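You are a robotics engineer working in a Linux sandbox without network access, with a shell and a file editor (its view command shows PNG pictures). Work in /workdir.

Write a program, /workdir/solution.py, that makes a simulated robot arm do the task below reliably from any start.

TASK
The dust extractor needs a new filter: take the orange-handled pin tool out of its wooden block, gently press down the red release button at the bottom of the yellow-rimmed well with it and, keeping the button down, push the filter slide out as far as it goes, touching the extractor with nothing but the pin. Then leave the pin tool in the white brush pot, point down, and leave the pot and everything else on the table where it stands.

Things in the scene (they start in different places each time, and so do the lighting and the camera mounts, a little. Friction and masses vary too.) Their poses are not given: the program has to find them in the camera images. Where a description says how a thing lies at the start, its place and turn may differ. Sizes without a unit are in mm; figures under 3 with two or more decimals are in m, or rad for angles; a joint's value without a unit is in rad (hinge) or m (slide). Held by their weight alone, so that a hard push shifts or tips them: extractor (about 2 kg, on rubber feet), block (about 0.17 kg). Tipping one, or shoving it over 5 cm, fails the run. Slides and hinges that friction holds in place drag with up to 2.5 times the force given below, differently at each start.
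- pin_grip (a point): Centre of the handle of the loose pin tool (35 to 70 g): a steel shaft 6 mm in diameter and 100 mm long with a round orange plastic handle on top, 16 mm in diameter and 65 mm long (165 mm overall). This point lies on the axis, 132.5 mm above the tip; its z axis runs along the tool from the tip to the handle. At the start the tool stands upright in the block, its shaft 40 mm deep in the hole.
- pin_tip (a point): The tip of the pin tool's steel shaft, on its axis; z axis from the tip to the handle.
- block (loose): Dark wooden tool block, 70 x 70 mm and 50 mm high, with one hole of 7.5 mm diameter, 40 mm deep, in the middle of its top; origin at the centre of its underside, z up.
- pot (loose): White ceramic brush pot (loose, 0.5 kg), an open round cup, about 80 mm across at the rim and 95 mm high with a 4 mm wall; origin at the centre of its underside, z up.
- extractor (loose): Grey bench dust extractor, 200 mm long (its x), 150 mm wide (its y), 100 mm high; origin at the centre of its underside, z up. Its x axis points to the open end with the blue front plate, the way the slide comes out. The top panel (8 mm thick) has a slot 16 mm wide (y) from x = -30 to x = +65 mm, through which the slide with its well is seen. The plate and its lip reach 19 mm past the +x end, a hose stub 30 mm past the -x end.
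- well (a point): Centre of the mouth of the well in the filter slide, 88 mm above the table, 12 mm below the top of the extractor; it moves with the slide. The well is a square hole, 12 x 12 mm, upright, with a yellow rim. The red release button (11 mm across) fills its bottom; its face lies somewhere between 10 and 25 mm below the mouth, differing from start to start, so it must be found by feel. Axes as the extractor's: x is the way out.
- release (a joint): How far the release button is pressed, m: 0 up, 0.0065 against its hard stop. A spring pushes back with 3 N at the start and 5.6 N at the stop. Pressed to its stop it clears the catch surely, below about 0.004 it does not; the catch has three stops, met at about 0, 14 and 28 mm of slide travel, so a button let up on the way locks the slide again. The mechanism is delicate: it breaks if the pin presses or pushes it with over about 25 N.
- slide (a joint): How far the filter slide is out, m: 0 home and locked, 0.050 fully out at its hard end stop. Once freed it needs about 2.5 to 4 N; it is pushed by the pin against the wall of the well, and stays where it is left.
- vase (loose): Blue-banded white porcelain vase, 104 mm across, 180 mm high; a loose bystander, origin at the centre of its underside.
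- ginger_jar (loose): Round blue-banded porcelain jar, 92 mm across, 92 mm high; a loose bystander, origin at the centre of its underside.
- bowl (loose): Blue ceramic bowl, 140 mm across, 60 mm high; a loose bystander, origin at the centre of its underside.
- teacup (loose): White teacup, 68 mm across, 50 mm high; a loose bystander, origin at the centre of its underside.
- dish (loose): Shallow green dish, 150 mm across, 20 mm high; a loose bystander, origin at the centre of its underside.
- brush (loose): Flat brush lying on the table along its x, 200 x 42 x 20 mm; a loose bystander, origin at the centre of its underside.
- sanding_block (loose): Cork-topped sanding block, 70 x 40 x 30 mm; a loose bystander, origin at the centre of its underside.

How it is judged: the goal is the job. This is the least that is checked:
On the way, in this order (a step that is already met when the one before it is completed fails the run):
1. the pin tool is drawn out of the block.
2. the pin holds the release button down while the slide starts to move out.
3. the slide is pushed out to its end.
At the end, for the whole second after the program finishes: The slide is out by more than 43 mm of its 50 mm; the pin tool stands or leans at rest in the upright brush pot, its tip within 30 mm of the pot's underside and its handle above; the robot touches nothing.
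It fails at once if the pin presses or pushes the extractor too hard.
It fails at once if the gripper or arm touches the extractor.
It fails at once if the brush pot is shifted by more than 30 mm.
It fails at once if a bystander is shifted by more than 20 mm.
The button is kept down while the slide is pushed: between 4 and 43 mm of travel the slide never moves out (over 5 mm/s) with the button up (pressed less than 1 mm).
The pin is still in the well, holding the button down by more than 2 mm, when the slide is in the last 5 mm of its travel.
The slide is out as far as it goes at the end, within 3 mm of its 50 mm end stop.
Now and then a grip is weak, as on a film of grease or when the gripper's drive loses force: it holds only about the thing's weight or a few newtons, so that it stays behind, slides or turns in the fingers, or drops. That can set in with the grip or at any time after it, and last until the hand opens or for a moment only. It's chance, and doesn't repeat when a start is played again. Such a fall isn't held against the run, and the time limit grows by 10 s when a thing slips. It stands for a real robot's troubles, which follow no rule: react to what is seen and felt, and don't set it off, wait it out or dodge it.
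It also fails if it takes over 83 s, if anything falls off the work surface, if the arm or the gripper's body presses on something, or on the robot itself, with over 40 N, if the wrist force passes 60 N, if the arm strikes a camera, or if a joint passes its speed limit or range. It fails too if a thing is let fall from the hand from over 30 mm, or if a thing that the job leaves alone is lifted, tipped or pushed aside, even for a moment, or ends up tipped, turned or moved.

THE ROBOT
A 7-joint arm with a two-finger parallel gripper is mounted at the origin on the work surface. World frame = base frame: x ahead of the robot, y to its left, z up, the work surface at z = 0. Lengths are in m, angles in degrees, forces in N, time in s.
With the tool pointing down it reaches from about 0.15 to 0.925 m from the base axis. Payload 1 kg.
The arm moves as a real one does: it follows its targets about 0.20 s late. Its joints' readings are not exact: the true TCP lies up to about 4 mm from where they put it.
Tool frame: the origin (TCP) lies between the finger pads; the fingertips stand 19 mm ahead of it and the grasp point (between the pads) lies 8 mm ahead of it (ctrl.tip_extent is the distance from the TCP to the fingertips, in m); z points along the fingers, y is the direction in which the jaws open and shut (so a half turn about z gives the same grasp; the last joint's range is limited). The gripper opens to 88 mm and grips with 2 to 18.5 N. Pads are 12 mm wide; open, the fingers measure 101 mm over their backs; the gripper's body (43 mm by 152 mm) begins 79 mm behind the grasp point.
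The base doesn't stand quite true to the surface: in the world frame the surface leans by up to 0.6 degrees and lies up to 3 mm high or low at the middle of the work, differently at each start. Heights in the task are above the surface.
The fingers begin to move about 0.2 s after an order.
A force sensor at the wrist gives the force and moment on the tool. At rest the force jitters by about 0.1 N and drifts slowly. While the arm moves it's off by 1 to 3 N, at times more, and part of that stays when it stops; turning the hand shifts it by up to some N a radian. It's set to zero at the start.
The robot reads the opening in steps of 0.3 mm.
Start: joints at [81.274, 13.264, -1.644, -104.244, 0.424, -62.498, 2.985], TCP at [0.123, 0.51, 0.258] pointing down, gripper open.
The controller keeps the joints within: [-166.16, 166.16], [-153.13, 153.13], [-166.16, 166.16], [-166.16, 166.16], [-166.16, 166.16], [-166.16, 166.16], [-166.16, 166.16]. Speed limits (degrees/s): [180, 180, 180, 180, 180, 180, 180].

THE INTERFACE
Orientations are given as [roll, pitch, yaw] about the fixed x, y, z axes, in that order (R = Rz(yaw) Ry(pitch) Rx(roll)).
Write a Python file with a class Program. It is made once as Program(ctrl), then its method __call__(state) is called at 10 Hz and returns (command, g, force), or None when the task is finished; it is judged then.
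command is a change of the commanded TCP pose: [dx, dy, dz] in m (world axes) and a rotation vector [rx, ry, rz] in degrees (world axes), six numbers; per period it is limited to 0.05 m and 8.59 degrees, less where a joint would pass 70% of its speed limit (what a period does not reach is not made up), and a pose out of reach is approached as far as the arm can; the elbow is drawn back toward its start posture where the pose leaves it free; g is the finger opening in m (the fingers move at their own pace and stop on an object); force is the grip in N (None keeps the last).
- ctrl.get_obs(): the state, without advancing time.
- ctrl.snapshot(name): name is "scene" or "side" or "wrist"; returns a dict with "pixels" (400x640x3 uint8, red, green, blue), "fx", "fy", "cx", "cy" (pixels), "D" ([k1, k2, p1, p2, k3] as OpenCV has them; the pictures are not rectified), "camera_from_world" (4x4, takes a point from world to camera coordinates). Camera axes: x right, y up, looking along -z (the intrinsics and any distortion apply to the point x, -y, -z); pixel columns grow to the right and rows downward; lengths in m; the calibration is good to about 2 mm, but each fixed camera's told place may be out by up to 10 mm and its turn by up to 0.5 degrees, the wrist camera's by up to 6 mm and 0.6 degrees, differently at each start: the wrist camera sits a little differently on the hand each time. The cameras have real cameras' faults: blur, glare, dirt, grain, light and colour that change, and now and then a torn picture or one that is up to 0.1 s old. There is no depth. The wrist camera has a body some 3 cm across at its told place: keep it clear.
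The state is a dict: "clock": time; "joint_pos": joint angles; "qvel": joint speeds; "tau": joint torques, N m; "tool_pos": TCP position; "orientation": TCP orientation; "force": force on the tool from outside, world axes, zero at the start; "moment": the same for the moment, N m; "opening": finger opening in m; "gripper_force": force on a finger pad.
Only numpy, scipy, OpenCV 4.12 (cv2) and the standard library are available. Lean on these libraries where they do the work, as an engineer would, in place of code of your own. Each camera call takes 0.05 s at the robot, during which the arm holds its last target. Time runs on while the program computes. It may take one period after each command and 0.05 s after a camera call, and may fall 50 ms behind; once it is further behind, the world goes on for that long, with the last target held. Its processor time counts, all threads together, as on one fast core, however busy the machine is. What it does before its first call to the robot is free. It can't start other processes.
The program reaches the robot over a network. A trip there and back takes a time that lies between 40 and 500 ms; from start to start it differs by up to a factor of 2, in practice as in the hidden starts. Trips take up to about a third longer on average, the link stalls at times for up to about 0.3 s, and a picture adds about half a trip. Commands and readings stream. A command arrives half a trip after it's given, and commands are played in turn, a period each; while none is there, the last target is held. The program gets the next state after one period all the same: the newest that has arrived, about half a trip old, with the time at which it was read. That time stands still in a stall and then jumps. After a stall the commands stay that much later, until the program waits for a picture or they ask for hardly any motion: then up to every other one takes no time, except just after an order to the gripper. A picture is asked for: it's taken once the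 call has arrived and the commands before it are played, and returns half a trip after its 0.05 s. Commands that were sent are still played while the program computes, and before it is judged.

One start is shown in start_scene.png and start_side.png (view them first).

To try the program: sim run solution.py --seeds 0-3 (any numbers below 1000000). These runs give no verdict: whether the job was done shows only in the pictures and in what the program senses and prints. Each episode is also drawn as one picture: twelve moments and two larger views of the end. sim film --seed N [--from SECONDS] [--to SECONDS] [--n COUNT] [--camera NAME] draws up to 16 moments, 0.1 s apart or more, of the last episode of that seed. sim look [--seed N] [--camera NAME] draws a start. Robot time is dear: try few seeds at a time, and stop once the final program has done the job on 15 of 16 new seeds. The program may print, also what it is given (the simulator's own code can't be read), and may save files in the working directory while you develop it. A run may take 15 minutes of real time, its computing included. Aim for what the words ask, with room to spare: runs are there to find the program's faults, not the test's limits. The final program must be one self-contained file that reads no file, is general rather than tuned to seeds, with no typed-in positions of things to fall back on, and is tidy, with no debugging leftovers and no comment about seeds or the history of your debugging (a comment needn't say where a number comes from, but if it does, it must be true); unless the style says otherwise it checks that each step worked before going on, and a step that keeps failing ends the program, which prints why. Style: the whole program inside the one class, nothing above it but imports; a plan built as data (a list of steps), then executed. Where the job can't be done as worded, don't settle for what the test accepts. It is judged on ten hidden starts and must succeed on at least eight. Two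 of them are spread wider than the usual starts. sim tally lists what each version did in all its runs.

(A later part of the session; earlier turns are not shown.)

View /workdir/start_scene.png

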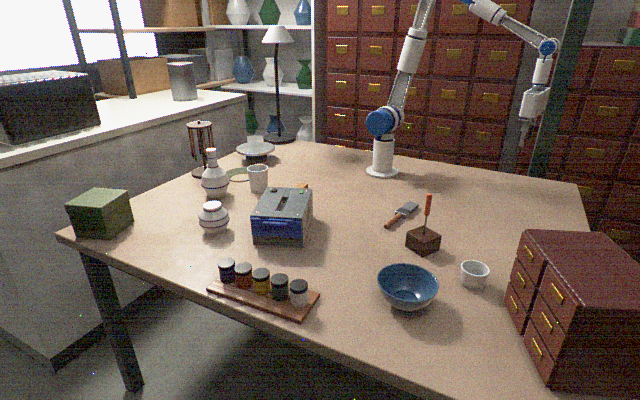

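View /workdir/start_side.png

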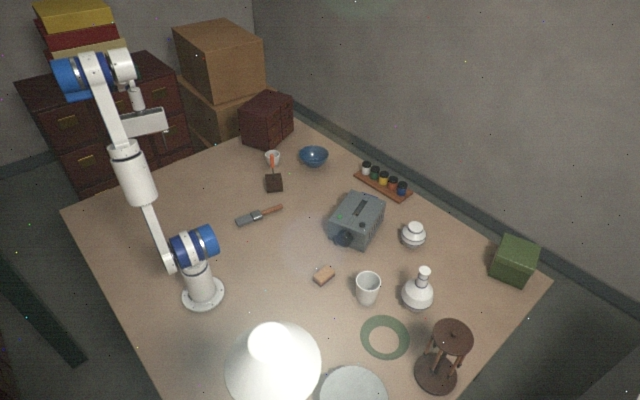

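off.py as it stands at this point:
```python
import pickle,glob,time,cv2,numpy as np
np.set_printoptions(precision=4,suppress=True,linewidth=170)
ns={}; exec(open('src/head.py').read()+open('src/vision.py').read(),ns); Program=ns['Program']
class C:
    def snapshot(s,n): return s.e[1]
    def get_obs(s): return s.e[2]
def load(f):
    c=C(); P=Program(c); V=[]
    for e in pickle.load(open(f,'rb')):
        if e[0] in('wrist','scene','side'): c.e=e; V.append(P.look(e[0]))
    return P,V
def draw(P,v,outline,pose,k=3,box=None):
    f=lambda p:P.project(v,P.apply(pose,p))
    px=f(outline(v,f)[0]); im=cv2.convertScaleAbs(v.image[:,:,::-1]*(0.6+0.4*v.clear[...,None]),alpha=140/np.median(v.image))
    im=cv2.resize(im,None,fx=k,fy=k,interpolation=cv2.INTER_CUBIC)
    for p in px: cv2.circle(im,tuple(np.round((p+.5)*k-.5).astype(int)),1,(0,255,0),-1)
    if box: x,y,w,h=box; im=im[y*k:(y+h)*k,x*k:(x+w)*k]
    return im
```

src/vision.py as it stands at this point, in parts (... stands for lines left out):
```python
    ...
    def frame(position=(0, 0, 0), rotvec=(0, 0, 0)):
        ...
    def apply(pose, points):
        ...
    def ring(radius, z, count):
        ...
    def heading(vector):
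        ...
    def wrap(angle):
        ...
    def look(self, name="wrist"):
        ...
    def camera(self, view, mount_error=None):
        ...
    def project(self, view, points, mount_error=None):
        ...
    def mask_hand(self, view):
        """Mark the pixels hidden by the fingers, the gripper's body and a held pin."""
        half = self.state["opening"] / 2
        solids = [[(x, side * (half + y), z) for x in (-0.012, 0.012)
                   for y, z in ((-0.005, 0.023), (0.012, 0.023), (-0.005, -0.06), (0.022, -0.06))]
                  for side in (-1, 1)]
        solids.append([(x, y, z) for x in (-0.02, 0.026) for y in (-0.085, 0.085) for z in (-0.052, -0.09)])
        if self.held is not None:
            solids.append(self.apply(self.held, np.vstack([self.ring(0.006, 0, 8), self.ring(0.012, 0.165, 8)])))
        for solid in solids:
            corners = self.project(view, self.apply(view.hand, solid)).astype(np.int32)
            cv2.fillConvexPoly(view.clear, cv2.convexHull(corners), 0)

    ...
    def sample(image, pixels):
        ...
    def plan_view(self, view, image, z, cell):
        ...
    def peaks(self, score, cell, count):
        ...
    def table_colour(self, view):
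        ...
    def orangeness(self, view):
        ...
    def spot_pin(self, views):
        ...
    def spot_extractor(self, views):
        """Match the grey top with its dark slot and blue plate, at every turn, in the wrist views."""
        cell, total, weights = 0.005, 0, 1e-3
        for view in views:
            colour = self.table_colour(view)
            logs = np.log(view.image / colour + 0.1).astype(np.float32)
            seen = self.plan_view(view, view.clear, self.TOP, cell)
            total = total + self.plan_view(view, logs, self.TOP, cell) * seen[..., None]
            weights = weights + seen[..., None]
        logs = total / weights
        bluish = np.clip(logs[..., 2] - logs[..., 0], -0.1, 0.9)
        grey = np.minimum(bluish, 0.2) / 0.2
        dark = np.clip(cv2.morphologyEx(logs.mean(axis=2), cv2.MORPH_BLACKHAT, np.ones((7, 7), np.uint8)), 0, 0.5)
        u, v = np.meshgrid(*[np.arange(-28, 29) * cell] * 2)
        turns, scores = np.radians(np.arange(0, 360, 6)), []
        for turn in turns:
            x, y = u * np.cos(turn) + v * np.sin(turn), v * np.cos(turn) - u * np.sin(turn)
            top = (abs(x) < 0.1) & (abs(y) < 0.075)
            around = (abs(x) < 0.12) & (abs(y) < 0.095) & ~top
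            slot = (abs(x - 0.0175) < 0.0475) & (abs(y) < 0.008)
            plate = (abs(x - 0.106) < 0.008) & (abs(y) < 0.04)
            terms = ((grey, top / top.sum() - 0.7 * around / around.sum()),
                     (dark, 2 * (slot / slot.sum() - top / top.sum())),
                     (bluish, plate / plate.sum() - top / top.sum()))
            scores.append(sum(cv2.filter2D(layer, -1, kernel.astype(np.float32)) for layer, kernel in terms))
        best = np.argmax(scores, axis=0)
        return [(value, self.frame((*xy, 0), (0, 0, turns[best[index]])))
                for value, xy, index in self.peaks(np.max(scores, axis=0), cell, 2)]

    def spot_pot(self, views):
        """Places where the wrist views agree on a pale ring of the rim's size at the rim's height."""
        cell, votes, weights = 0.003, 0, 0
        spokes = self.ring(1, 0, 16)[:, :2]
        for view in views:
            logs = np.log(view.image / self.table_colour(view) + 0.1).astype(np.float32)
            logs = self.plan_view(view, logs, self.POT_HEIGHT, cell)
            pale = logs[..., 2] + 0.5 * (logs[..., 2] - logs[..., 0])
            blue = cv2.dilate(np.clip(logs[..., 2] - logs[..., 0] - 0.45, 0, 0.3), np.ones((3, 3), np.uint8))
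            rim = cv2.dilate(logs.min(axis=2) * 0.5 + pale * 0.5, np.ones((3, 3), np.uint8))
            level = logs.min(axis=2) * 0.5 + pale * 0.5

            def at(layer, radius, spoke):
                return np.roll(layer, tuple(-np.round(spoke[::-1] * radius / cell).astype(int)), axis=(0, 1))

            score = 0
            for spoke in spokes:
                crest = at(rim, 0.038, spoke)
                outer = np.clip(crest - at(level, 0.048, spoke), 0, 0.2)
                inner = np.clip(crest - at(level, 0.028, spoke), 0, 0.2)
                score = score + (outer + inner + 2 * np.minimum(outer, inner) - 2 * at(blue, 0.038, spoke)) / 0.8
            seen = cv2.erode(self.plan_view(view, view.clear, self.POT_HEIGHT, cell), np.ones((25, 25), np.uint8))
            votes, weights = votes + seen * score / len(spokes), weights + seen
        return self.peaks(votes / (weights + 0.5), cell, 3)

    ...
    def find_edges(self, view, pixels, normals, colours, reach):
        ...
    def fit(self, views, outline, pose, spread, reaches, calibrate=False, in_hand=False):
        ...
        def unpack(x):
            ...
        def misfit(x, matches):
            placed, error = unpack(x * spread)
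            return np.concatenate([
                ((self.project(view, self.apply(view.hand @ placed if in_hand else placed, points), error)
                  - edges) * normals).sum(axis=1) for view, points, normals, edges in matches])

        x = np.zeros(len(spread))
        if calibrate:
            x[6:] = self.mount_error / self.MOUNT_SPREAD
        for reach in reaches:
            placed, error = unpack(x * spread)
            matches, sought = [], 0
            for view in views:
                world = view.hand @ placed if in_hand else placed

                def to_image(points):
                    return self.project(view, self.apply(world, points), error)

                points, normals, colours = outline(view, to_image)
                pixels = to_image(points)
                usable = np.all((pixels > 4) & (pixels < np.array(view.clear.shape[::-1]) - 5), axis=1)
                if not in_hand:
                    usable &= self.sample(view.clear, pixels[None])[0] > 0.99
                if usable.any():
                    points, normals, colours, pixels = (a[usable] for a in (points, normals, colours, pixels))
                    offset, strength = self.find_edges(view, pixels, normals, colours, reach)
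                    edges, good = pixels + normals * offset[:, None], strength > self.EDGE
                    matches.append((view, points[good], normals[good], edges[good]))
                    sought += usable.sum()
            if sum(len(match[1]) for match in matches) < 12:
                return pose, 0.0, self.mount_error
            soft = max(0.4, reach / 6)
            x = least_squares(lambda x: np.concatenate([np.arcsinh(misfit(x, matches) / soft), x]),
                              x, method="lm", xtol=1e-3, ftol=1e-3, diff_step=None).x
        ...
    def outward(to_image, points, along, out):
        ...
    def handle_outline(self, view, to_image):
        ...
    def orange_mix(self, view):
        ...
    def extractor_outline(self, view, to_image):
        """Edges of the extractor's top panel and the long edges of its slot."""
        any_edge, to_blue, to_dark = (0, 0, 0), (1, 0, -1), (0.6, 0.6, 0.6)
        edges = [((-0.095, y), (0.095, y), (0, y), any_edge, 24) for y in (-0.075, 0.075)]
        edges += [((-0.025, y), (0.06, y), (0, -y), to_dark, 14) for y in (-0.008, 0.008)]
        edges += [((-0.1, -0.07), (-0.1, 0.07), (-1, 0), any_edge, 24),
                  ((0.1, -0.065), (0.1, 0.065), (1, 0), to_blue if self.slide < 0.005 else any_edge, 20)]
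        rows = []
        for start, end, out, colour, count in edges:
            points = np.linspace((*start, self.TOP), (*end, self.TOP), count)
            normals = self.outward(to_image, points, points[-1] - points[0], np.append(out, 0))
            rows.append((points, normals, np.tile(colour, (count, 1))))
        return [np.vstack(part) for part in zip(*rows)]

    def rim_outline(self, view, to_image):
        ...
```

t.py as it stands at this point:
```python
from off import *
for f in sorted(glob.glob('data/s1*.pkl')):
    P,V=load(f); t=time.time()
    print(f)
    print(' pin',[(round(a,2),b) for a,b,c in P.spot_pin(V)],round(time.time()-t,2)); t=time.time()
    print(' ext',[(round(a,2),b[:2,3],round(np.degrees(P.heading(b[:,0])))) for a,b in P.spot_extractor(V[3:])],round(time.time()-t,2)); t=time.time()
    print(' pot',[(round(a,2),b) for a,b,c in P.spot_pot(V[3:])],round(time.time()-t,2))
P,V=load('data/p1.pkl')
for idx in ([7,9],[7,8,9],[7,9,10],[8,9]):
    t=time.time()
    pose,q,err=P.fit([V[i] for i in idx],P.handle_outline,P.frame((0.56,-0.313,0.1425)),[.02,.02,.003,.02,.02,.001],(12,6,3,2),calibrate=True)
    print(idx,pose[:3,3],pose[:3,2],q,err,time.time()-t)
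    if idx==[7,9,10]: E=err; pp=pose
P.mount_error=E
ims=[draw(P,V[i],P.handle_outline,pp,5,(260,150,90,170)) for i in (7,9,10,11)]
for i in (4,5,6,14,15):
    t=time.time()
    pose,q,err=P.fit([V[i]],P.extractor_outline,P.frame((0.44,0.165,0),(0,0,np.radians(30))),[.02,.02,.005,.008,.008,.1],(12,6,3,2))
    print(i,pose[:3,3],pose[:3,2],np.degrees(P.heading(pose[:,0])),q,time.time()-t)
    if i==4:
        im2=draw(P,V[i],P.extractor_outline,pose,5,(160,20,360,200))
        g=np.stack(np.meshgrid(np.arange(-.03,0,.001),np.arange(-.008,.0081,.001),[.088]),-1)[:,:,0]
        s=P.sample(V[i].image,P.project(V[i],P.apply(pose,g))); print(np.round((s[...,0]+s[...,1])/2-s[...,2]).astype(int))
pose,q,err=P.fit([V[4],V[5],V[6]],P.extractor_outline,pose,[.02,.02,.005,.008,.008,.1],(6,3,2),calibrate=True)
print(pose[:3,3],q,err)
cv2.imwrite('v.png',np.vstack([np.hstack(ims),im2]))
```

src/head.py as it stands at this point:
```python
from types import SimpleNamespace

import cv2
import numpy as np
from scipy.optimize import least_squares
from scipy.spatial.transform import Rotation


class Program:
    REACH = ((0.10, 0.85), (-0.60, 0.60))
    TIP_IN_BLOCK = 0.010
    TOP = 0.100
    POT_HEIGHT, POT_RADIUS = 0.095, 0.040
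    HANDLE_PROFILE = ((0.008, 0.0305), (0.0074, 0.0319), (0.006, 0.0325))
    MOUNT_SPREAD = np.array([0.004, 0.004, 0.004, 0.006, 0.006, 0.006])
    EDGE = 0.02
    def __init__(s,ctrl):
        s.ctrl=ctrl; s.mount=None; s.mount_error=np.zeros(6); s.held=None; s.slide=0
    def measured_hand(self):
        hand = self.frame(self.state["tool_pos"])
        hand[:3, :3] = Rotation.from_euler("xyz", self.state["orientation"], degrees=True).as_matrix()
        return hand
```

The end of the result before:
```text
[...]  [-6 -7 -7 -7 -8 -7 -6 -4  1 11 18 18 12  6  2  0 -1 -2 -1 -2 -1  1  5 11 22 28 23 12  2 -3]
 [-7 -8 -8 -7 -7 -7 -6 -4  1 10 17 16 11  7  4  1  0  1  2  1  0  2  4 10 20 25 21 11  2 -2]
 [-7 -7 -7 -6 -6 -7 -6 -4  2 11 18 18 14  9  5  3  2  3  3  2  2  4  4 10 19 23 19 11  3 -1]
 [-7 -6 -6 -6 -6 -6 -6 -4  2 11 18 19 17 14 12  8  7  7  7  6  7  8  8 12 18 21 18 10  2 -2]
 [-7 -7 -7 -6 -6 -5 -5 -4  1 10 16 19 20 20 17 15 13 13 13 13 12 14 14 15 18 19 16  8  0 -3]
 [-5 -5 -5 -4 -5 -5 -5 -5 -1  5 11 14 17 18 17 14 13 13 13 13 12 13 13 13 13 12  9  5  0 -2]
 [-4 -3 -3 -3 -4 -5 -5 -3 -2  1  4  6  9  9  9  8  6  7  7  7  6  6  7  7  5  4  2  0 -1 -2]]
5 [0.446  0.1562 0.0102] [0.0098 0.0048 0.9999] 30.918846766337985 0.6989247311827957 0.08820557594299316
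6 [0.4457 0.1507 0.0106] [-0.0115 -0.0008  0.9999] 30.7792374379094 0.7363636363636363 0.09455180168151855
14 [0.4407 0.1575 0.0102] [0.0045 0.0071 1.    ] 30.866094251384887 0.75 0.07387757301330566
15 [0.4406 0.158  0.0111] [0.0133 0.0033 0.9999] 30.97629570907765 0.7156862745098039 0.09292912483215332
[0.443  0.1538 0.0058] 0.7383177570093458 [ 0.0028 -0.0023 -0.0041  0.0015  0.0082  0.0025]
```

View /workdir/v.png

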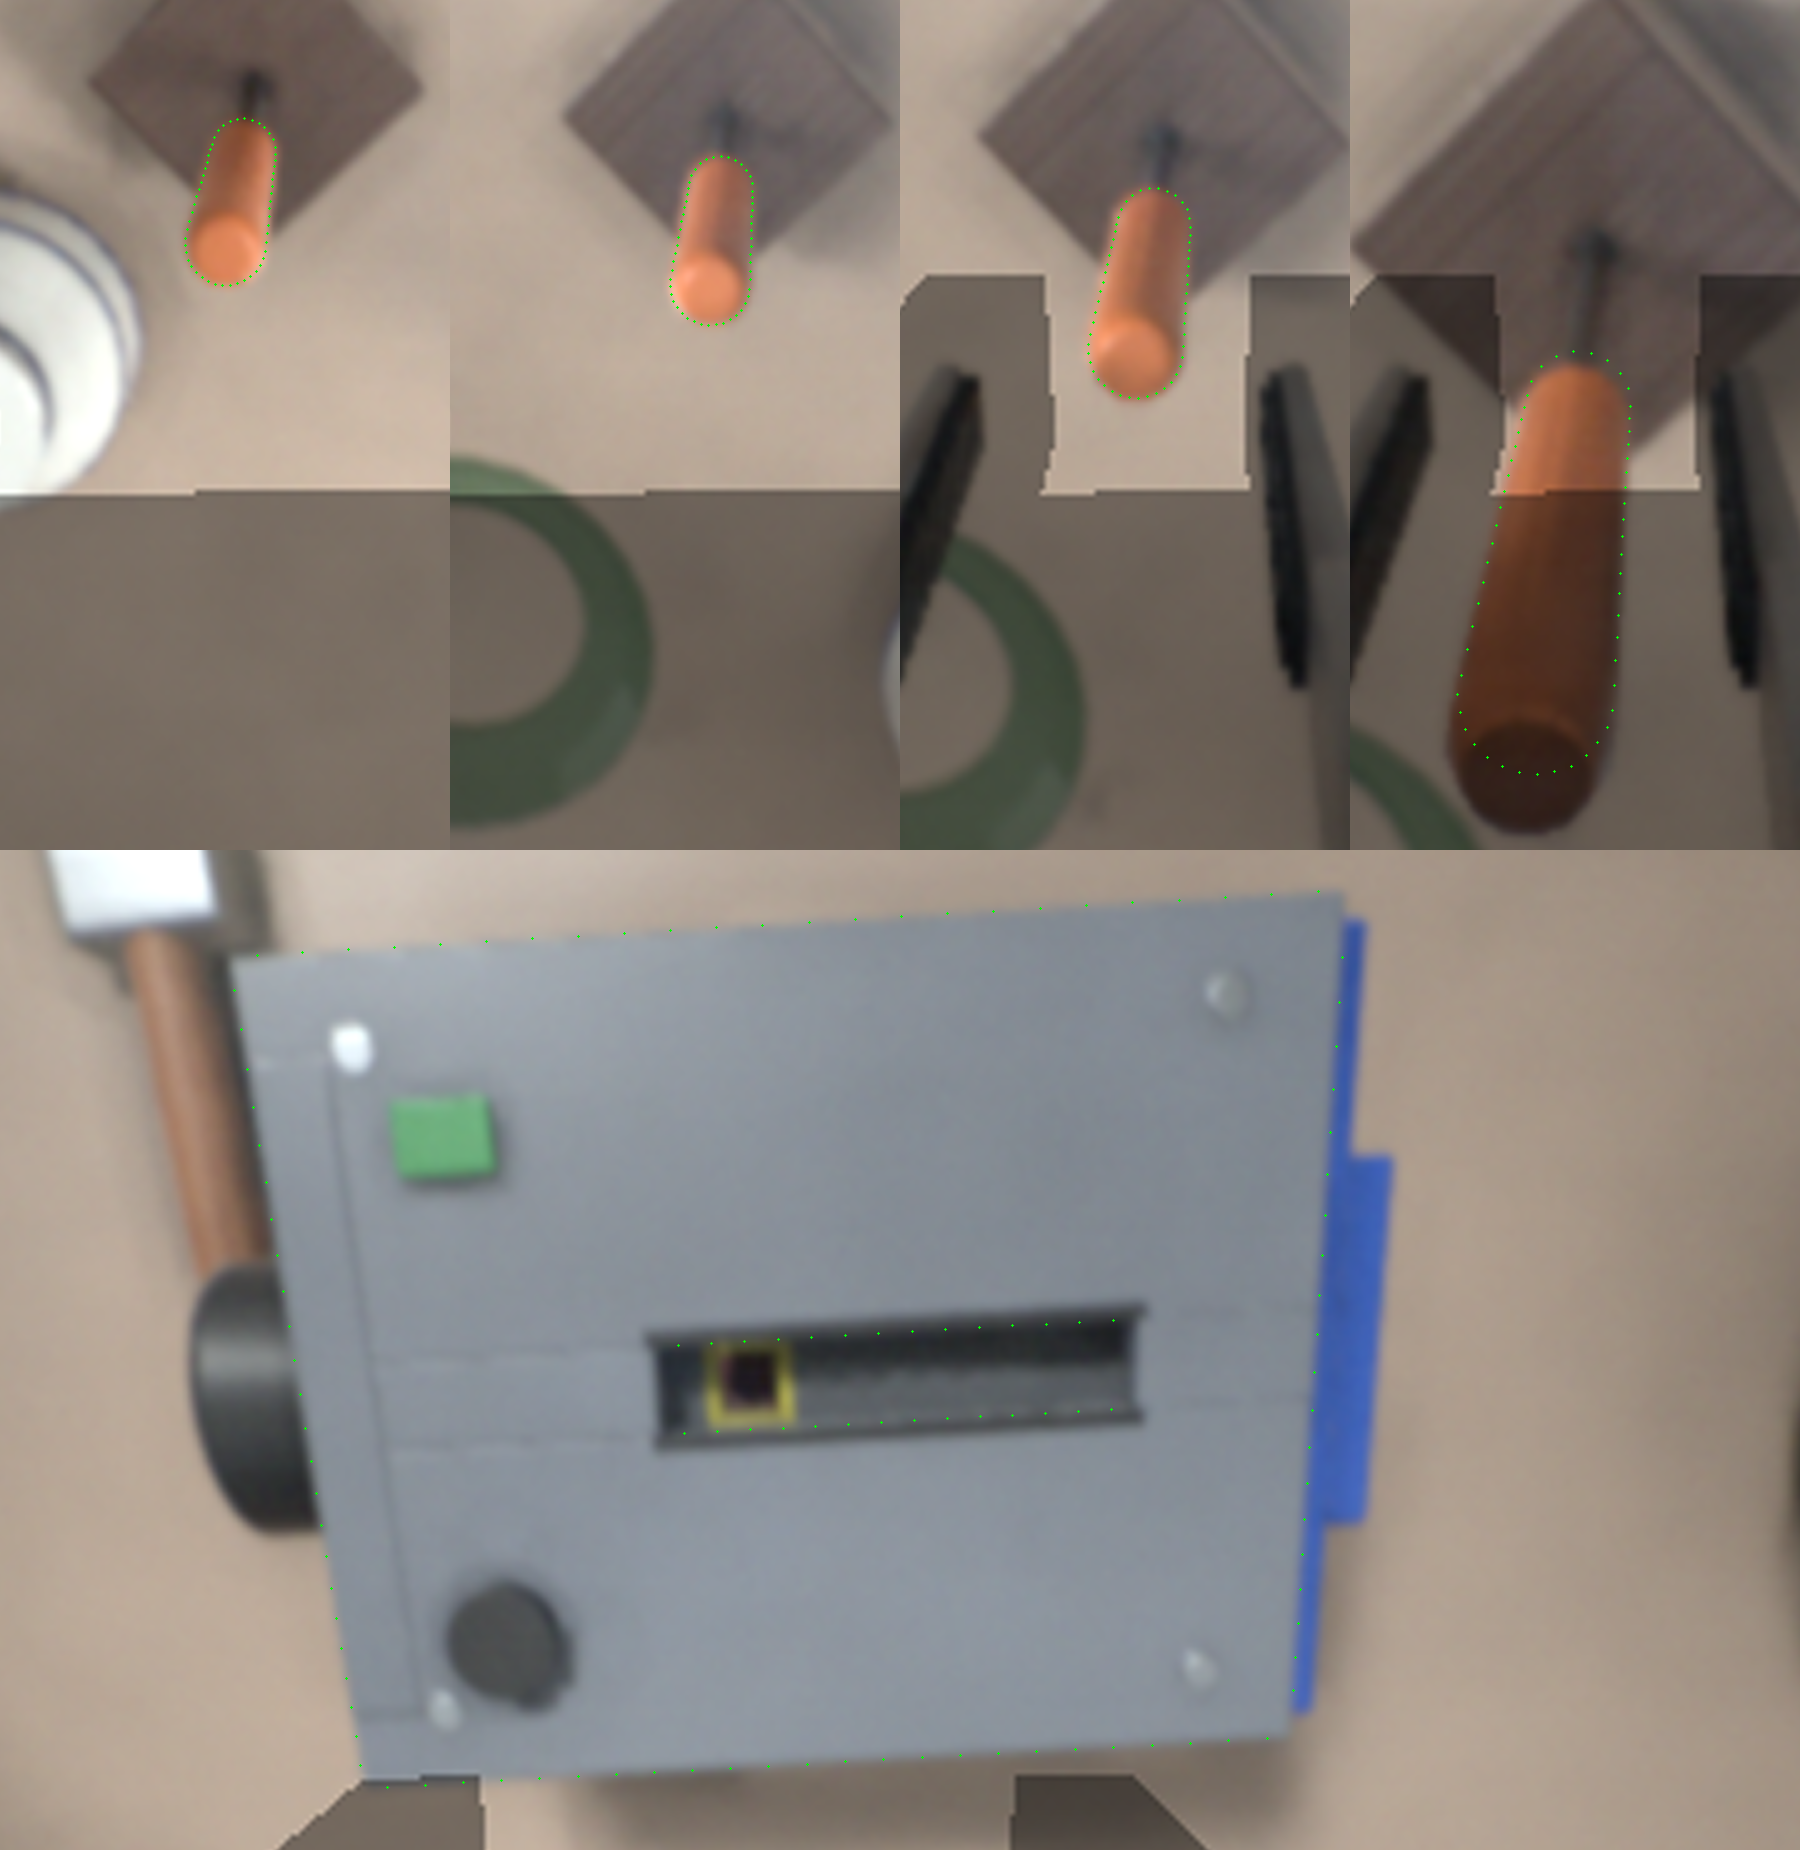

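```bash
cd /workdir; python3 - <<'E'
s=open('src/vision.py').read()
s=s.replace("""        solids.append([(x, y, z) for x in (-0.02, 0.026) for y in (-0.085, 0.085) for z in (-0.052, -0.09)])
""","""        solids.append([(x, y, z) for x in (-0.02, 0.022) for y in (-0.085, 0.085) for z in (-0.069, -0.09)])
""").replace("for y in (-0.008, 0.008)]","for y in (-self.SLOT_TRIM, self.SLOT_TRIM)]")
open('src/vision.py','w').write(s)
E
sed -i 's/    TOP = 0.100/    TOP = 0.100\n    SLOT_TRIM = 0.011/' src/head.py
cat > t.py <<'E'
from off import *
P,V=load('data/p1.pkl')
pose=P.frame((0.44,0.165,0),(0,0,np.radians(30)))
pose,q,err=P.fit([V[4],V[5],V[6]],P.extractor_outline,pose,[.02,.02,.005,.008,.008,.1],(12,6,3,2),calibrate=True)
print(pose[:3,3],pose[:3,2],q,err)
pose,q,err=P.fit([V[4],V[6]],P.extractor_outline,pose,[.02,.02,.005,.008,.008,.1],(6,3,2),calibrate=True)
print(pose[:3,3],pose[:3,2],q,err)
pose,q,err=P.fit([V[i] for i in (3,4,5,6,14,15)],P.extractor_outline,pose,[.02,.02,.005,.008,.008,.1],(6,3,2),calibrate=True)
print(pose[:3,3],pose[:3,2],q,err); P.mount_error=err
for i in (3,4,5,6,14,15):
    v=V[i]; f=lambda p:P.project(v,P.apply(pose,p)); pts,n,c=P.extractor_outline(v,f)
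    o,s=P.find_edges(v,f(pts),n,c,3)
    print(i,[round(float(np.median(a)),2) for a in np.split(o,np.cumsum([24,24,14,14,24]))])
    p2,q,_=P.fit([v],P.extractor_outline,pose,[.02,.02,.005,.008,.008,.1],(6,3,2)); print('   ',P.apply(p2,[-.015,0,.088]),q)
    g=np.stack(np.meshgrid(np.arange(-.03,0,.0005),np.arange(-.004,.0041,.001),[.088]),-1)[:,:,0]
    s=P.sample(v.image,P.project(v,P.apply(p2,g))); y=((s[...,0]+s[...,1])/2-s[...,2]).mean(0); print('    rim',g[0,np.argmax(y[:30]),0],g[0,30+np.argmax(y[30:]),0])
ims=[]
for prof in (((0.008, 0.0305), (0.0074, 0.0319), (0.006, 0.0325)),((0.0078, 0.0295), (0.007, 0.0316), (0.0055, 0.0325)),((0.0075, 0.0295), (0.007, 0.0316), (0.0055, 0.0325)),((0.008, 0.0285), (0.0068, 0.0313), (0.004, 0.0325))):
    P.HANDLE_PROFILE=prof
    pp=P.frame((0.561,-0.318,0.1425))
    pp,q,e2=P.fit([V[i] for i in (7,8,9,10,11)],P.handle_outline,pp,[.02,.02,.005,.02,.02,.001],(12,6,3,2),calibrate=True)
    print(pp[:3,3],pp[:3,2],q,e2)
    pp,q,_=P.fit([V[i] for i in (7,8,9,10,11)],P.handle_outline,pp,[.02,.02,.005,.02,.02,.001],(12,6,3,2))
    print(pp[:3,3],pp[:3,2],q)
    for i in (7,9,10,11):
        v=V[i]; f=lambda p:P.project(v,P.apply(pp,p)); pts,n,c=P.handle_outline(v,f)
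        o,s=P.find_edges(v,f(pts),n,c,3); print(i,'sides',o[abs(n[:,1])<.4].mean().round(2),'ends',o[n[:,1]<-.8].mean().round(2),o[n[:,1]>.8].mean().round(2))
    ims.append(draw(P,V[11],P.handle_outline,pp,7,(270,200,64,130)))
cv2.imwrite('v.png',np.hstack(ims))
E
OMP_NUM_THREADS=1 python3 t.py
```

View /workdir/v.png

```text
[0.4426 0.1546 0.0016] [ 0.0042 -0.0012  1.    ] 0.99375 [ 0.0034 -0.0031  0.0002  0.0029  0.0062  0.002 ]
[0.4426 0.1547 0.0022] [ 0.0041 -0.0017  1.    ] 0.9911894273127754 [ 0.0034 -0.0034 -0.0006  0.0009  0.0063  0.0019]
[0.4424 0.1546 0.0026] [ 0.0066 -0.0036  1.    ] 0.9745627980922098 [ 0.0045 -0.0021 -0.0006  0.0057 -0.0016  0.0141]
3 [-0.08, 1.0, -0.21, 0.12, 0.22, 0.12]
    [0.4271 0.1511 0.0966] 0.9883720930232558
    rim -0.017499999999999988 -0.002999999999999975
4 [-0.44, 0.12, 0.23, 0.24, 0.04, -0.04]
    [0.43   0.1468 0.0906] 1.0
    rim -0.01949999999999999 -0.004999999999999977
5 [-0.19, -0.02, 0.06, 0.13, 0.01, -3.0]
    [0.43   0.1467 0.0904] 1.0
    rim -0.01949999999999999 -0.004499999999999976
6 [0.05, 0.05, 0.23, 0.11, 0.38, 0.29]
    [0.4299 0.1466 0.091 ] 0.9541284403669725
    rim -0.01949999999999999 -0.004499999999999976
14 [-0.21, -0.15, -0.11, 0.65, -0.05, 0.2]
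    [0.4303 0.1467 0.0904] 0.975
    rim -0.01949999999999999 -0.004999999999999977
15 [-0.4, -0.3, 0.03, 0.46, 0.18, -0.1]
    [0.4303 0.1464 0.0908] 0.9607843137254902
    rim -0.02099999999999999 -0.004999999999999977
[ 0.5612 -0.3179  0.1355] [0.0062 0.005  1.    ] 0.947565543071161 [ 0.006  -0.0062 -0.0068  0.0009 -0.004   0.0019]
[ 0.5606 -0.318   0.1406] [0.0258 0.0257 0.9993] 0.7613636363636364
7 sides -0.64 ends -2.41 -0.11
9 sides -0.39 ends -0.13 -0.0
10 sides -0.38 ends -0.24 0.13
11 sides -0.69 ends -1.39 2.06
[ 0.5612 -0.3177  0.139 ] [0.0072 0.0062 1.    ] 0.9547169811320755 [ 0.0054 -0.0049 -0.0041  0.0007 -0.0034  0.0012]
[ 0.5609 -0.3176  0.142 ] [0.0141 0.0129 0.9998] 0.9128787878787878
7 sides -0.31 ends -0.89 -0.18
9 sides -0.27 ends -0.21 0.05
10 sides -0.24 ends -0.26 0.02
11 sides -0.43 ends -1.09 1.19
[ 0.5611 -0.3176  0.1417] [0.0079 0.0079 0.9999] 0.9621212121212122 [ 0.0045 -0.0018 -0.0013  0.0086 -0.0014  0.0015]
[ 0.5609 -0.3175  0.142 ] [0.0105 0.0098 0.9999] 0.9507575757575758
7 sides 0.01 ends -0.38 -0.19
9 sides -0.04 ends -0.17 0.01
10 sides 0.05 ends -0.31 -0.01
11 sides 0.01 ends -1.3 1.24
[ 0.5612 -0.3178  0.1381] [0.006  0.0041 1.    ] 0.9660377358490566 [ 0.006  -0.0077 -0.0055 -0.0084 -0.0051 -0.0002]
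[ 0.5609 -0.3176  0.1425] [0.0143 0.0103 0.9998] 0.8973384030418251
7 sides -0.5 ends -0.62 -0.07
9 sides -0.46 ends -0.13 -0.03
10 sides -0.44 ends -0.08 0.03
11 sides -0.65 ends -0.39 1.1
```

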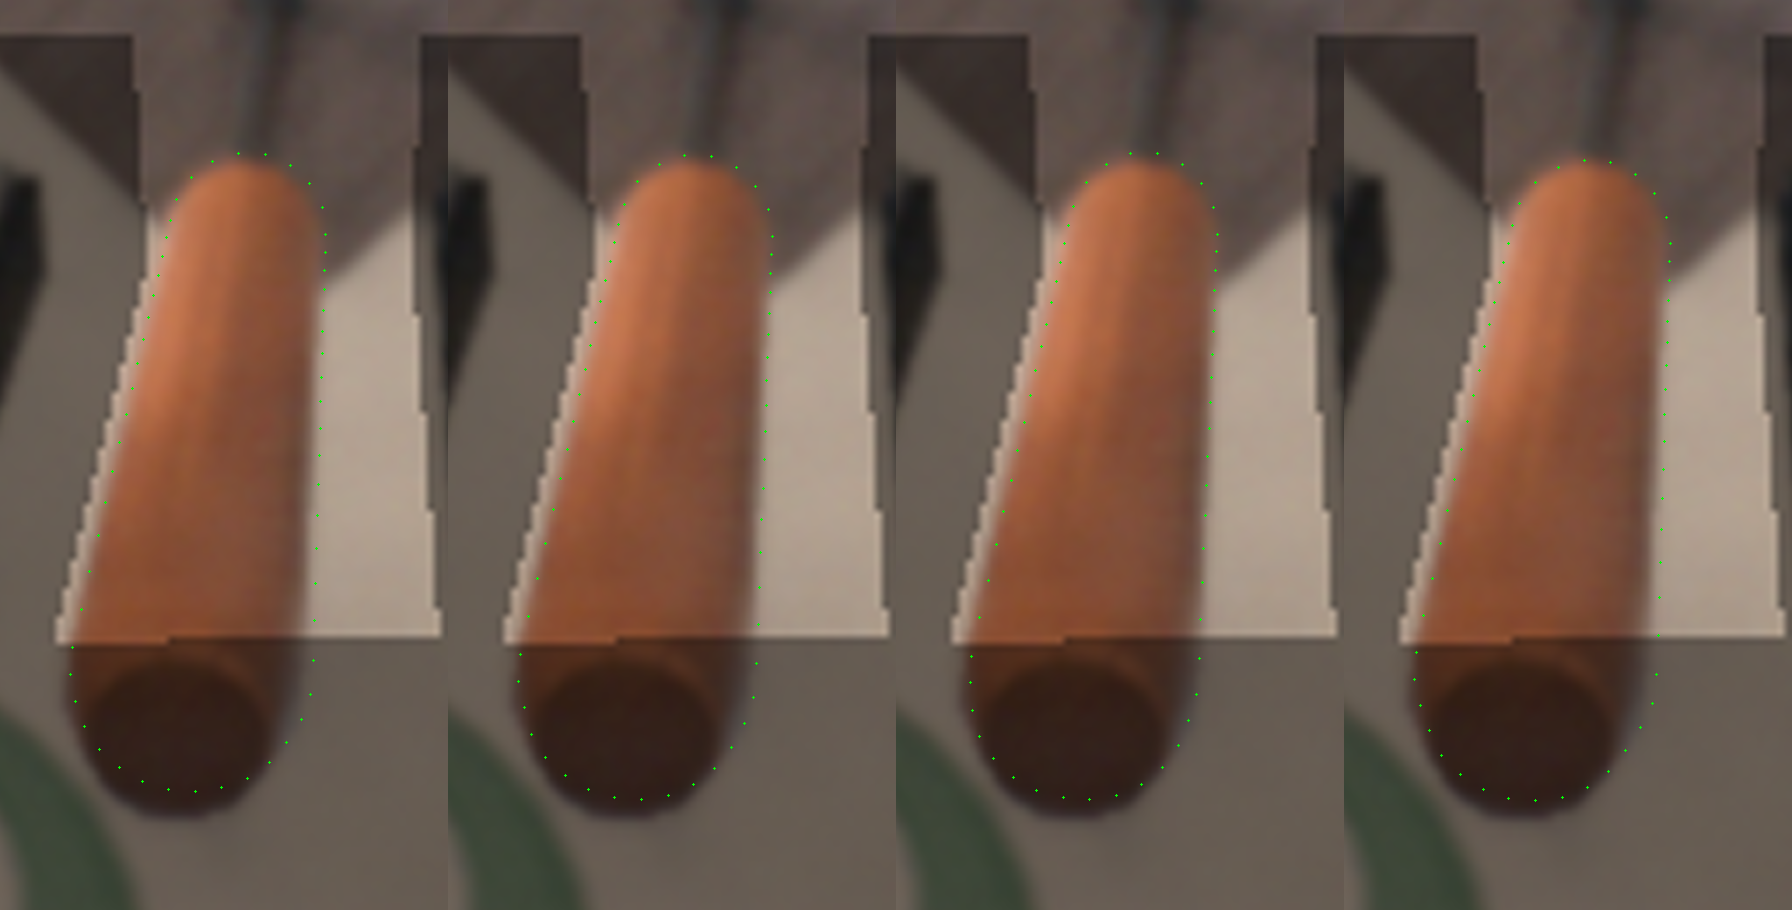

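```bash
cd /workdir; python3 - <<'E'
s=open('src/vision.py').read()
s=s.replace("""for y, z in ((-0.005, 0.023), (0.012, 0.023), (-0.005, -0.06), (0.022, -0.06))]
                  for side in (-1, 1)]
        solids.append([(x, y, z) for x in (-0.02, 0.022) for y in (-0.085, 0.085) for z in (-0.069, -0.09)])
""","""for y, z in ((-0.004, 0.021), (0.011, 0.021), (-0.004, -0.07), (0.024, -0.07))]
                  for side in (-1, 1)]
        solids.append([(x, y, z) for x in (-0.02, 0.019) for y in (-0.085, 0.085) for z in (-0.071, -0.09)])
""").replace("for x in (-0.012, 0.012)","for x in (-0.01, 0.01)")
s=s.replace("""            solids.append(self.apply(self.held, np.vstack([self.ring(0.006, 0, 8), self.ring(0.012, 0.165, 8)])))""",
"""            solids.append(self.apply(self.held, np.vstack([self.ring(0.006, -self.TIP - 0.003, 8),
                                                           self.ring(0.012, self.HALF_HANDLE, 8)])))""")
a=s.index("        u, v = np.meshgrid(*[np.arange(-28"); b=s.index("    def spot_pot")
s=s[:a]+'''        turns, kernels = self.extractor_templates
        layers = np.dstack([grey, dark, bluish]).astype(np.float32)
        layers = cv2.copyMakeBorder(layers, *[len(kernels[0]) // 2] * 4, cv2.BORDER_CONSTANT)
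        scores = [cv2.matchTemplate(layers, kernel, cv2.TM_CCORR) for kernel in kernels]
        best = np.argmax(scores, axis=0)
        return [(value, self.frame((*xy, 0), (0, 0, turns[best[index]])))
                for value, xy, index in self.peaks(np.max(scores, axis=0), cell, 2)]

    @staticmethod
    def make_extractor_templates(cell):
        """Plan-view templates of the extractor at every turn; channels: grey, dark, bluish."""
        u, v = np.meshgrid(*[np.arange(-28, 29) * cell] * 2)
        turns, kernels = np.radians(np.arange(0, 360, 7.5)), []
        for turn in turns:
            x, y = u * np.cos(turn) + v * np.sin(turn), v * np.cos(turn) - u * np.sin(turn)
            top = (abs(x) < 0.1) & (abs(y) < 0.075)
            around = (abs(x) < 0.12) & (abs(y) < 0.095) & ~top
            slot = (abs(x - 0.0175) < 0.0475) & (abs(y) < 0.008)
            plate = (abs(x - 0.106) < 0.008) & (abs(y) < 0.04)
            top, around, slot, plate = (part / part.sum() for part in (top, around, slot, plate))
            kernels.append(np.dstack([top - 0.7 * around, 2 * (slot - top), plate - top]).astype(np.float32))
        return turns, kernels

'''+s[b:]
s=s.replace("cell, total, weights = 0.005, 0, 1e-3","cell, total, weights = self.EXTRACTOR_CELL, 0, 1e-3")
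s=s.replace(", diff_step=None","")
s+='''
    def slide_travel(self, view):
        """How far the slide is out, from the well's yellow rim in a view from above the slot."""
        step = 0.0005
        x = np.arange(-0.03, 0.065, step)
        grid = np.stack(np.meshgrid(x, np.linspace(-0.005, 0.005, 9), [self.WELL[2]]), axis=-1)[:, :, 0]
        pixels = self.project(view, self.apply(self.extractor, grid))
        red, green, blue = (self.sample(view.image, pixels).mean(axis=0) / self.table_colour(view)).T
        yellow = (red + green) / 2 - blue
        yellow -= np.median(yellow)
        half = round(0.0074 / step)
        before, after = np.maximum(yellow[:-2 * half], 0), np.maximum(yellow[2 * half:], 0)
        score = np.sqrt(before * after)
        best = np.argmax(score)
        return x[half + best] - self.WELL[0] if score[best] > 0.03 else None

    def shaft_end(self, views, held):
        """Distance from the handle's centre at which the shaft of a pin held as `held` is seen to end."""
        lengths = np.arange(0.06, 0.22, 0.001)
        ridge = 0
        for view in views:
            axis = self.apply(view.hand @ held, lengths[:, None] * [0, 0, -1])
            centre = self.project(view, axis)
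            across = (centre[-1] - centre[0])[::-1] * [1, -1]
            across /= np.linalg.norm(across)
            flank = 0.003 * view.K[0, 0] / np.linalg.norm(axis - self.camera(view)[:3, 3], axis=1) + 2.2
            best = 0
            for shift in np.arange(-1.5, 1.6, 0.75):
                offsets = shift + flank[:, None] * [-1, 0, 1]
                left, middle, right = self.sample(view.image, centre[:, None] + offsets[..., None] * across).swapaxes(0, 1)
                standout = np.sqrt(np.maximum(((middle - left) * (middle - right)).sum(axis=1), 0))
                best = np.maximum(best, standout / (left + right + 10).mean(axis=1))
            ridge = ridge + np.minimum(best, 0.2) / len(views)
        return lengths, ridge
'''
open('src/vision.py','w').write(s)
E
cat > src/head.py <<'E'
from types import SimpleNamespace

import cv2
import numpy as np
from scipy.optimize import least_squares
from scipy.spatial.transform import Rotation


class Program:
    """Opens the dust extractor's filter slide with the pin tool and leaves the tool in the brush pot."""

    class Setback(Exception):
        """A step did not work; `resume` names the step to go back to (None: the same one)."""

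        def __init__(self, reason, resume=None):
            super().__init__(reason)
            self.resume = resume

    REACH = ((0.10, 0.85), (-0.60, 0.60))
    TIP, HALF_HANDLE = 0.1325, 0.0325
    TIP_IN_BLOCK = 0.010
    TOP = 0.100
    WELL = np.array([-0.012, 0, 0.088])
    SLOT_TRIM = 0.011
    STROKE = 0.050
    EXTRACTOR_CELL = 0.005
    POT_HEIGHT, POT_RADIUS = 0.095, 0.040
    HANDLE_PROFILE = ((0.0076, 0.0290), (0.0068, 0.0314), (0.005, 0.0325))
    MOUNT_SPREAD = np.array([0.004, 0.004, 0.004, 0.006, 0.006, 0.006])
    EDGE = 0.02
    GRIP = 18.5

    def __init__(self, ctrl):
        self.ctrl = ctrl
        self.state = self.target = self.mount = self.held = None
        self.mount_error = np.zeros(6)
        self.slide = 0.0
        self.opening, self.grip = 0.088, self.GRIP
        self.views = []
        self.extractor_templates = self.make_extractor_templates(self.EXTRACTOR_CELL)
        self.plan = [
            ("survey", self.survey),
            ("measure extractor", self.measure_extractor),
            ("measure pin", self.measure_pin),
            ("grip pin", self.grip_pin),
            ("draw pin", self.draw_pin),
            ("aim", self.aim),
            ("press", self.press),
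            ("push", self.push),
            ("withdraw", self.withdraw),
            ("find pot", self.find_pot),
            ("lower pin", self.lower_pin),
            ("let go", self.let_go),
        ]
        self.commands = self.execute()

    def __call__(self, state):
        self.state = state
        return next(self.commands, None)

    def execute(self):
        self.target = self.measured_hand()
        for name, step in self.plan:
            print(f"{self.state['clock']:5.1f} s  {name}")
            yield from step()

E
cat > src/motion.py <<'E'
    # ------------------------------------------------------------------ motion

    def measured_hand(self):
        hand = self.frame(self.state["tool_pos"])
        hand[:3, :3] = Rotation.from_euler("xyz", self.state["orientation"], degrees=True).as_matrix()
        return hand

    def downward(self, position, yaw, pitch=0.0):
        """Hand pose pointing down, the camera's side facing `yaw`, the fingers swung that way by `pitch`."""
        hand = self.frame(position)
        hand[:3, :3] = Rotation.from_euler("xyz", [np.pi, -pitch, yaw]).as_matrix()
        return hand

    def nudge(self, shift=(0, 0, 0), turn=(0, 0, 0)):
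        """One period's command; keeps track of the commanded pose."""
        self.target[:3, 3] += shift
        self.target[:3, :3] = self.frame(rotvec=turn)[:3, :3] @ self.target[:3, :3]
        return [*shift, *np.degrees(turn)], self.opening, self.grip

    def wait(self, periods):
        for _ in range(periods):
            yield self.nudge()

    def move(self, goal, speed=0.35, ramp=0.4):
        """Straight move with eased ends. The hand turns the way round that keeps the last joint in range."""
        start = self.target.copy()
        shift = goal[:3, 3] - start[:3, 3]
        first, last = (self.heading(pose[:3, 3]) + self.wrap(self.heading(pose[:, 0]) - self.heading(pose[:3, 3]))
                       for pose in (start, goal))
        spin = last - first
        tilt = Rotation.from_matrix(start[:3, :3].T @ self.frame(rotvec=(0, 0, -spin))[:3, :3] @ goal[:3, :3]).as_rotvec()
        cruise = max(np.linalg.norm(shift) / speed, np.hypot(spin, np.linalg.norm(tilt)) / self.TURN_RATE, 0.01)
        ramp = min(ramp, np.sqrt(cruise * ramp))
        count = int(np.ceil((max(cruise, ramp) + ramp) / self.PERIOD))
        middles = (np.arange(count) + 0.5) * self.PERIOD
        pace = np.minimum(np.minimum(middles, middles[::-1]) / ramp, 1)
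        for share in np.cumsum(pace) / pace.sum():
            rotation = self.frame(rotvec=(0, 0, spin * share)) @ start @ self.frame(rotvec=tilt * share)
            turn = Rotation.from_matrix(rotation[:3, :3] @ self.target[:3, :3].T).as_rotvec()
            yield self.nudge(start[:3, 3] + shift * share - self.target[:3, 3], turn)

    def settle(self):
        """Wait until the arm stands still at the commanded pose."""
        yield from self.wait(3)
        for _ in range(15):
            off = np.linalg.inv(self.target) @ self.measured_hand()
            if (np.linalg.norm(off[:3, 3]) < 0.003 and np.trace(off[:3, :3]) > 2.9999
                    and np.max(np.abs(self.state["qvel"])) < 1.5):
                return
            yield self.nudge()
        if np.max(np.abs(self.state["qvel"])) < 1.5:
            self.target = self.measured_hand()

    def go(self, goal, speed=0.35):
        yield from self.move(goal, speed)
        yield from self.settle()

    def shifted(self, shift):
        return self.frame(shift) @ self.target

    def over(self, point, height, yaw):
        """Downward hand pose with the TCP at `height` and the wrist camera straight above `point`."""
        hand = self.downward((0, 0, height), yaw)
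        hand[:2, 3] = point[:2] - (hand @ self.mount @ self.frame(self.mount_error[:3]))[:2, 3]
        return hand

    def tip(self, hand=None):
        """Where the held pin's tip is, for the given hand pose or the measured one."""
        return self.apply((self.measured_hand() if hand is None else hand) @ self.held, (0, 0, -self.TIP))

    def tip_at(self, point, hand=None):
        """The hand pose, turned as `hand` or as now, that puts the pin's tip at `point`."""
        hand = self.target if hand is None else hand
        return self.frame(point - self.tip(hand)) @ hand

    def tare(self):
        """Take the force at rest as the zero for `felt`."""
        readings = []
        for _ in range(3):
            yield self.nudge()
            readings.append(self.state["force"])
        self.zero = np.mean(readings, axis=0)

    def felt(self):
        return self.state["force"] - self.zero

E
cat > src/steps.py <<'E'
    PERIOD = 0.1
    TURN_RATE = 1.35
    def survey(self):
        self.opening = 0.088
        fixed = [self.look("scene"), self.look("side"), self.look()]
        yield from self.go(self.downward((0.36, 0, 0.42), 0, np.radians(20)), 0.42)
        view = self.look()
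        self.views.append(view)
        self.pin_places = self.spot_pin(fixed + [view])
        self.extractor = self.spot_extractor([view])[0][1]
        print(self.pin_places, self.extractor[:3,3])

    def measure_extractor(self):
        well = self.apply(self.extractor, self.WELL)
        bearing = self.heading(well)
        middle = bearing + np.clip(self.wrap(2 * (self.heading(self.extractor[:, 0]) - bearing)) / 2, -0.6, 0.6)
        views = []
        for yaw in (middle - np.pi / 2, middle + np.pi / 2):
            yield from self.go(self.over(well, 0.23, yaw))
            views.append(self.look())
        self.views += views
        self.extractor, share, self.mount_error = self.fit(views, self.extractor_outline, self.extractor,
            [.02, .02, .005, .008, .008, .1], (16, 8, 4, 2), calibrate=True)
        print(self.extractor[:3,3], self.extractor[:3,2], share, self.mount_error, [self.slide_travel(v) for v in views])
        out = self.heading(self.extractor[:, 0])
        self.work_yaw = min((out - np.pi / 2, out + np.pi / 2), key=lambda yaw: abs(self.wrap(yaw - bearing)))

    def measure_pin(self):
        place = np.append(self.pin_places[0][1], self.TIP_IN_BLOCK + self.TIP)
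        bearing = self.heading(place)
        yaw = bearing + np.clip(self.wrap(self.work_yaw - bearing), -1.6, 1.6)
        hand = self.downward((*place[:2], 0.25), yaw)
        yield from self.go(hand @ self.frame((0.03, 0, 0)))
        views = [self.look()]
        self.pin, share, _ = self.fit(views, self.handle_outline, self.frame(place), [.02, .02, .003, .01, .01, .001], (16, 8, 4, 2))
        print(self.pin[:3,3], self.pin[:3,2], share)
        self.opening = 0.04
        yield from self.go(self.downward((*self.pin[:2, 3], 0.205), yaw))
        views.append(self.look())
        self.views += views
        self.pin, share, _ = self.fit(views, self.handle_outline, self.frame(self.pin[:3,3]), [.02, .02, .005, .015, .015, .001], (6, 3, 2))
        print(self.pin[:3,3], self.pin[:3,2], share)

    def grip_pin(self):
        yaw = self.heading(self.target[:, 0])
        yield from self.go(self.downward(self.apply(self.pin, (0, 0, -0.0095)), yaw), 0.12)
        view = self.look()
        pin, share, _ = self.fit(self.views[-2:]+[view], self.handle_outline, self.pin, [.02, .02, .005, .015, .015, .001], (6, 3, 2))
        print(pin[:3,3], pin[:3,2], share)
        self.opening = 0.0
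        yield from self.wait(7)
        self.held = np.linalg.inv(self.measured_hand()) @ pin
        print('held', self.held[:3,3], self.held[:3,2], self.state['opening'])
        self.held[1, 3] = 0
        axis = self.held[:3, 2]
        self.held[:3, :3] = (self.frame(rotvec=(0, np.arctan2(-axis[0], -axis[2]), 0)) @ self.frame(rotvec=(np.pi, 0, 0)))[:3, :3]

    def draw_pin(self):
        yield from self.move(self.shifted((0, 0, 0.05)), 0.08)
        yield from self.go(self.shifted((0, 0, 0.11)), 0.2)
        self.check(self.look())

    def check(self, view):
        held, share, _ = self.fit([view], self.handle_outline, self.held, [.002, .001, .01, .005, .02, .001], (6, 3, 2), in_hand=True)
        print('  in hand', held[:3,3], held[:3,2], share)

    def aim(self):
        well = self.apply(self.extractor, self.WELL)
        hand = self.downward((0, 0, 0), self.work_yaw)
        beside = well - 0.045 * hand[:3, 0]
        yield from self.move(self.tip_at(beside + (0, 0, 0.07), hand), 0.3)
        yield from self.go(self.tip_at(beside + (0, 0, 0.035)), 0.15)
        view = self.look()
        self.views.append(view)
        self.check(view)
        self.extractor, share, _ = self.fit([view], self.extractor_outline, self.extractor, [.003, .003, .003, .004, .004, .02], (6, 3, 2))
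        print(self.extractor[:3,3], self.extractor[:3,2], share, self.slide_travel(view))
        self.well = self.apply(self.extractor, self.WELL)
        yield from self.go(self.tip_at(self.well + (0, 0, 0.018)), 0.15)
        self.look()

    def press(self):
        yield from self.tare()
        while self.felt()[2] < 9 and self.tip()[2] > self.well[2] - 0.04:
            yield self.nudge((0, 0, -0.0004 if self.tip()[2] < self.well[2] + 0.006 else -0.0008))
        yield from self.wait(10)
        self.look()

    def push(self):
        out = self.extractor[:3, 0]
        start = self.tip()
        while self.felt() @ out > -13 and (self.tip() - start) @ out < 0.062 and self.felt()[2] < 18:
            yield self.nudge(out * (0.001 if (self.tip() - start) @ out < 0.042 else 0.0004))
        self.look()
        yield from self.go(self.shifted(-out * 0.004), 0.02)

    def withdraw(self):
        yield from self.go(self.shifted((0, 0, 0.07)), 0.06)
        yield from self.go(self.over(self.apply(self.extractor, self.WELL + (self.STROKE, 0, 0)), self.target[2, 3], self.work_yaw))
        view = self.look()
        self.views.append(view)
        self.check(view)
        print(self.slide_travel(view))

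    def find_pot(self):
        places = self.spot_pot(self.views)
        print(places)
        place = places[0][1]
        yield from self.go(self.over(place, 0.29, self.heading(place)), 0.3)
        view = self.look()
        self.pot, share, _ = self.fit([view], self.rim_outline, self.frame((*place, 0)), [.02, .02, .005, .005, .005, .001], (8, 4, 2))
        print(self.pot[:3,3], share)

    def lower_pin(self):
        yield from self.move(self.tip_at(self.apply(self.pot, (0, 0, 0.14))), 0.2)
        yield from self.go(self.tip_at(self.apply(self.pot, (0, 0, 0.022))), 0.15)
        self.look()
        yield from self.tare()
        while self.felt()[2] < 2 and self.tip()[2] > -0.008:
            yield self.nudge((0, 0, -0.0005))
        print(self.tip())
        yield from self.go(self.shifted((0, 0, 0.002)))

    def let_go(self):
        self.opening = 0.088
        yield from self.wait(15)
        self.look()
        yield from self.go(self.shifted((0, 0, 0.1)), 0.15)
        self.look()

E
cat > build.sh <<'E'
cat src/head.py src/steps.py src/motion.py src/vision.py > solution.py
cat solution.py src/dev.py > dev.py
E
cat > src/dev.py <<'E'


import pickle, time, traceback
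np.set_printoptions(precision=4, suppress=True, linewidth=200)
Base = Program
class Program(Base):
    def __init__(s, ctrl):
        s.log = []
        outer = s
        class Tap:
            tip_extent = ctrl.tip_extent
            def get_obs(_): return ctrl.get_obs()
            def snapshot(_, n):
                p = ctrl.snapshot(n)
                outer.log.append((n, p, ctrl.get_obs(), dict(held=None if outer.held is None else outer.held.copy(), err=outer.mount_error.copy(), ext=getattr(outer,'extractor',None))))
                return p
        super().__init__(Tap())
    def dump(s):
        f = '/workdir/data/r%d.pkl' % (time.time() * 1000 % 1e9)
        pickle.dump(s.log, open(f, 'wb')); print('LOG', f)
    def __call__(s, st):
        try:
            r = super().__call__(st)
        except Exception:
            traceback.print_exc(); r = None
        s.log.append(('st', st, s.target.copy(), s.opening, getattr(s,'zero',np.zeros(3))))
        if r is None: s.dump()
        return r
E
sh build.sh; sim run dev.py --seeds 1
```

```text
seed 1: ran (68.45 s, 1.3 s of it while the program computed)
  peaks (forces smoothed over 0.04 s; joint_speed as a share of its limit): {'wrist_N': 21.54, 'joint_speed': 0.51}
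  printed:
      0.0 s  survey
    [(0.30828139185905457, array([ 0.56 , -0.316]), (71, 115)), (0.14084996283054352, array([0.728, 0.548]), (287, 157)), (0.1358191967010498, array([0.688, 0.516]), (279, 147))] [0.435 0.16  0.   ]
      4.8 s  measure extractor
    [0.4426 0.1549 0.0016] [ 0.0057 -0.0054  1.    ] 0.9875 [ 0.0033 -0.0039 -0.0001 -0.0003  0.0062  0.0019] [np.float64(0.0005000000000000178), np.float64(-0.0004999999999999831)]
     14.2 s  measure pin
    [ 0.5594 -0.3162  0.1385] [0.0116 0.0064 0.9999] 1.0
    [ 0.5607 -0.3179  0.1427] [ 0.0143 -0.002   0.9999] 0.9821428571428571
     21.8 s  grip pin
    [ 0.5613 -0.3183  0.1446] [ 0.0172 -0.012   0.9998] 0.8809523809523809
    held [ 0.001  -0.     -0.0111] [ 0.0202 -0.0081 -0.9998] 0.015504
     24.2 s  draw pin
      in hand [-0.0013 -0.0003 -0.0079] [-0.0024 -0.0073 -1.    ] 0.9285714285714286
     27.3 s  aim
      in hand [-0.0012 -0.0003 -0.0082] [ 0.0024 -0.0059 -1.    ] 0.9285714285714286
    [0.442  0.1547 0.0016] [ 0.0079 -0.0025  1.    ] 0.9914529914529915 1.734723475976807e-17
     33.8 s  press
     44.4 s  push
     47.5 s  withdraw
      in hand [-0.0004 -0.0002 -0.0092] [ 0.0087 -0.0013 -1.    ] 0.9285714285714286
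    0.0015000000000000187
     52.5 s  find pot
    [(0.6643385291099548, array([0.388, 0.387]), (329, 96)), (0.3969365358352661, array([0.706, 0.534]), (378, 202)), (0.3698197603225708, array([0.553, 0.378]), (326, 151))]
    [ 0.3911  0.3894 -0.0013] 1.0
     56.5 s  lower pin
    [0.3913 0.3893 0.0079]
     63.3 s  let go
    LOG /workdir/data/r216576477.pkl
seed 1 drawn, picture: /workdir/pics/film_12_1.png
1 run
```

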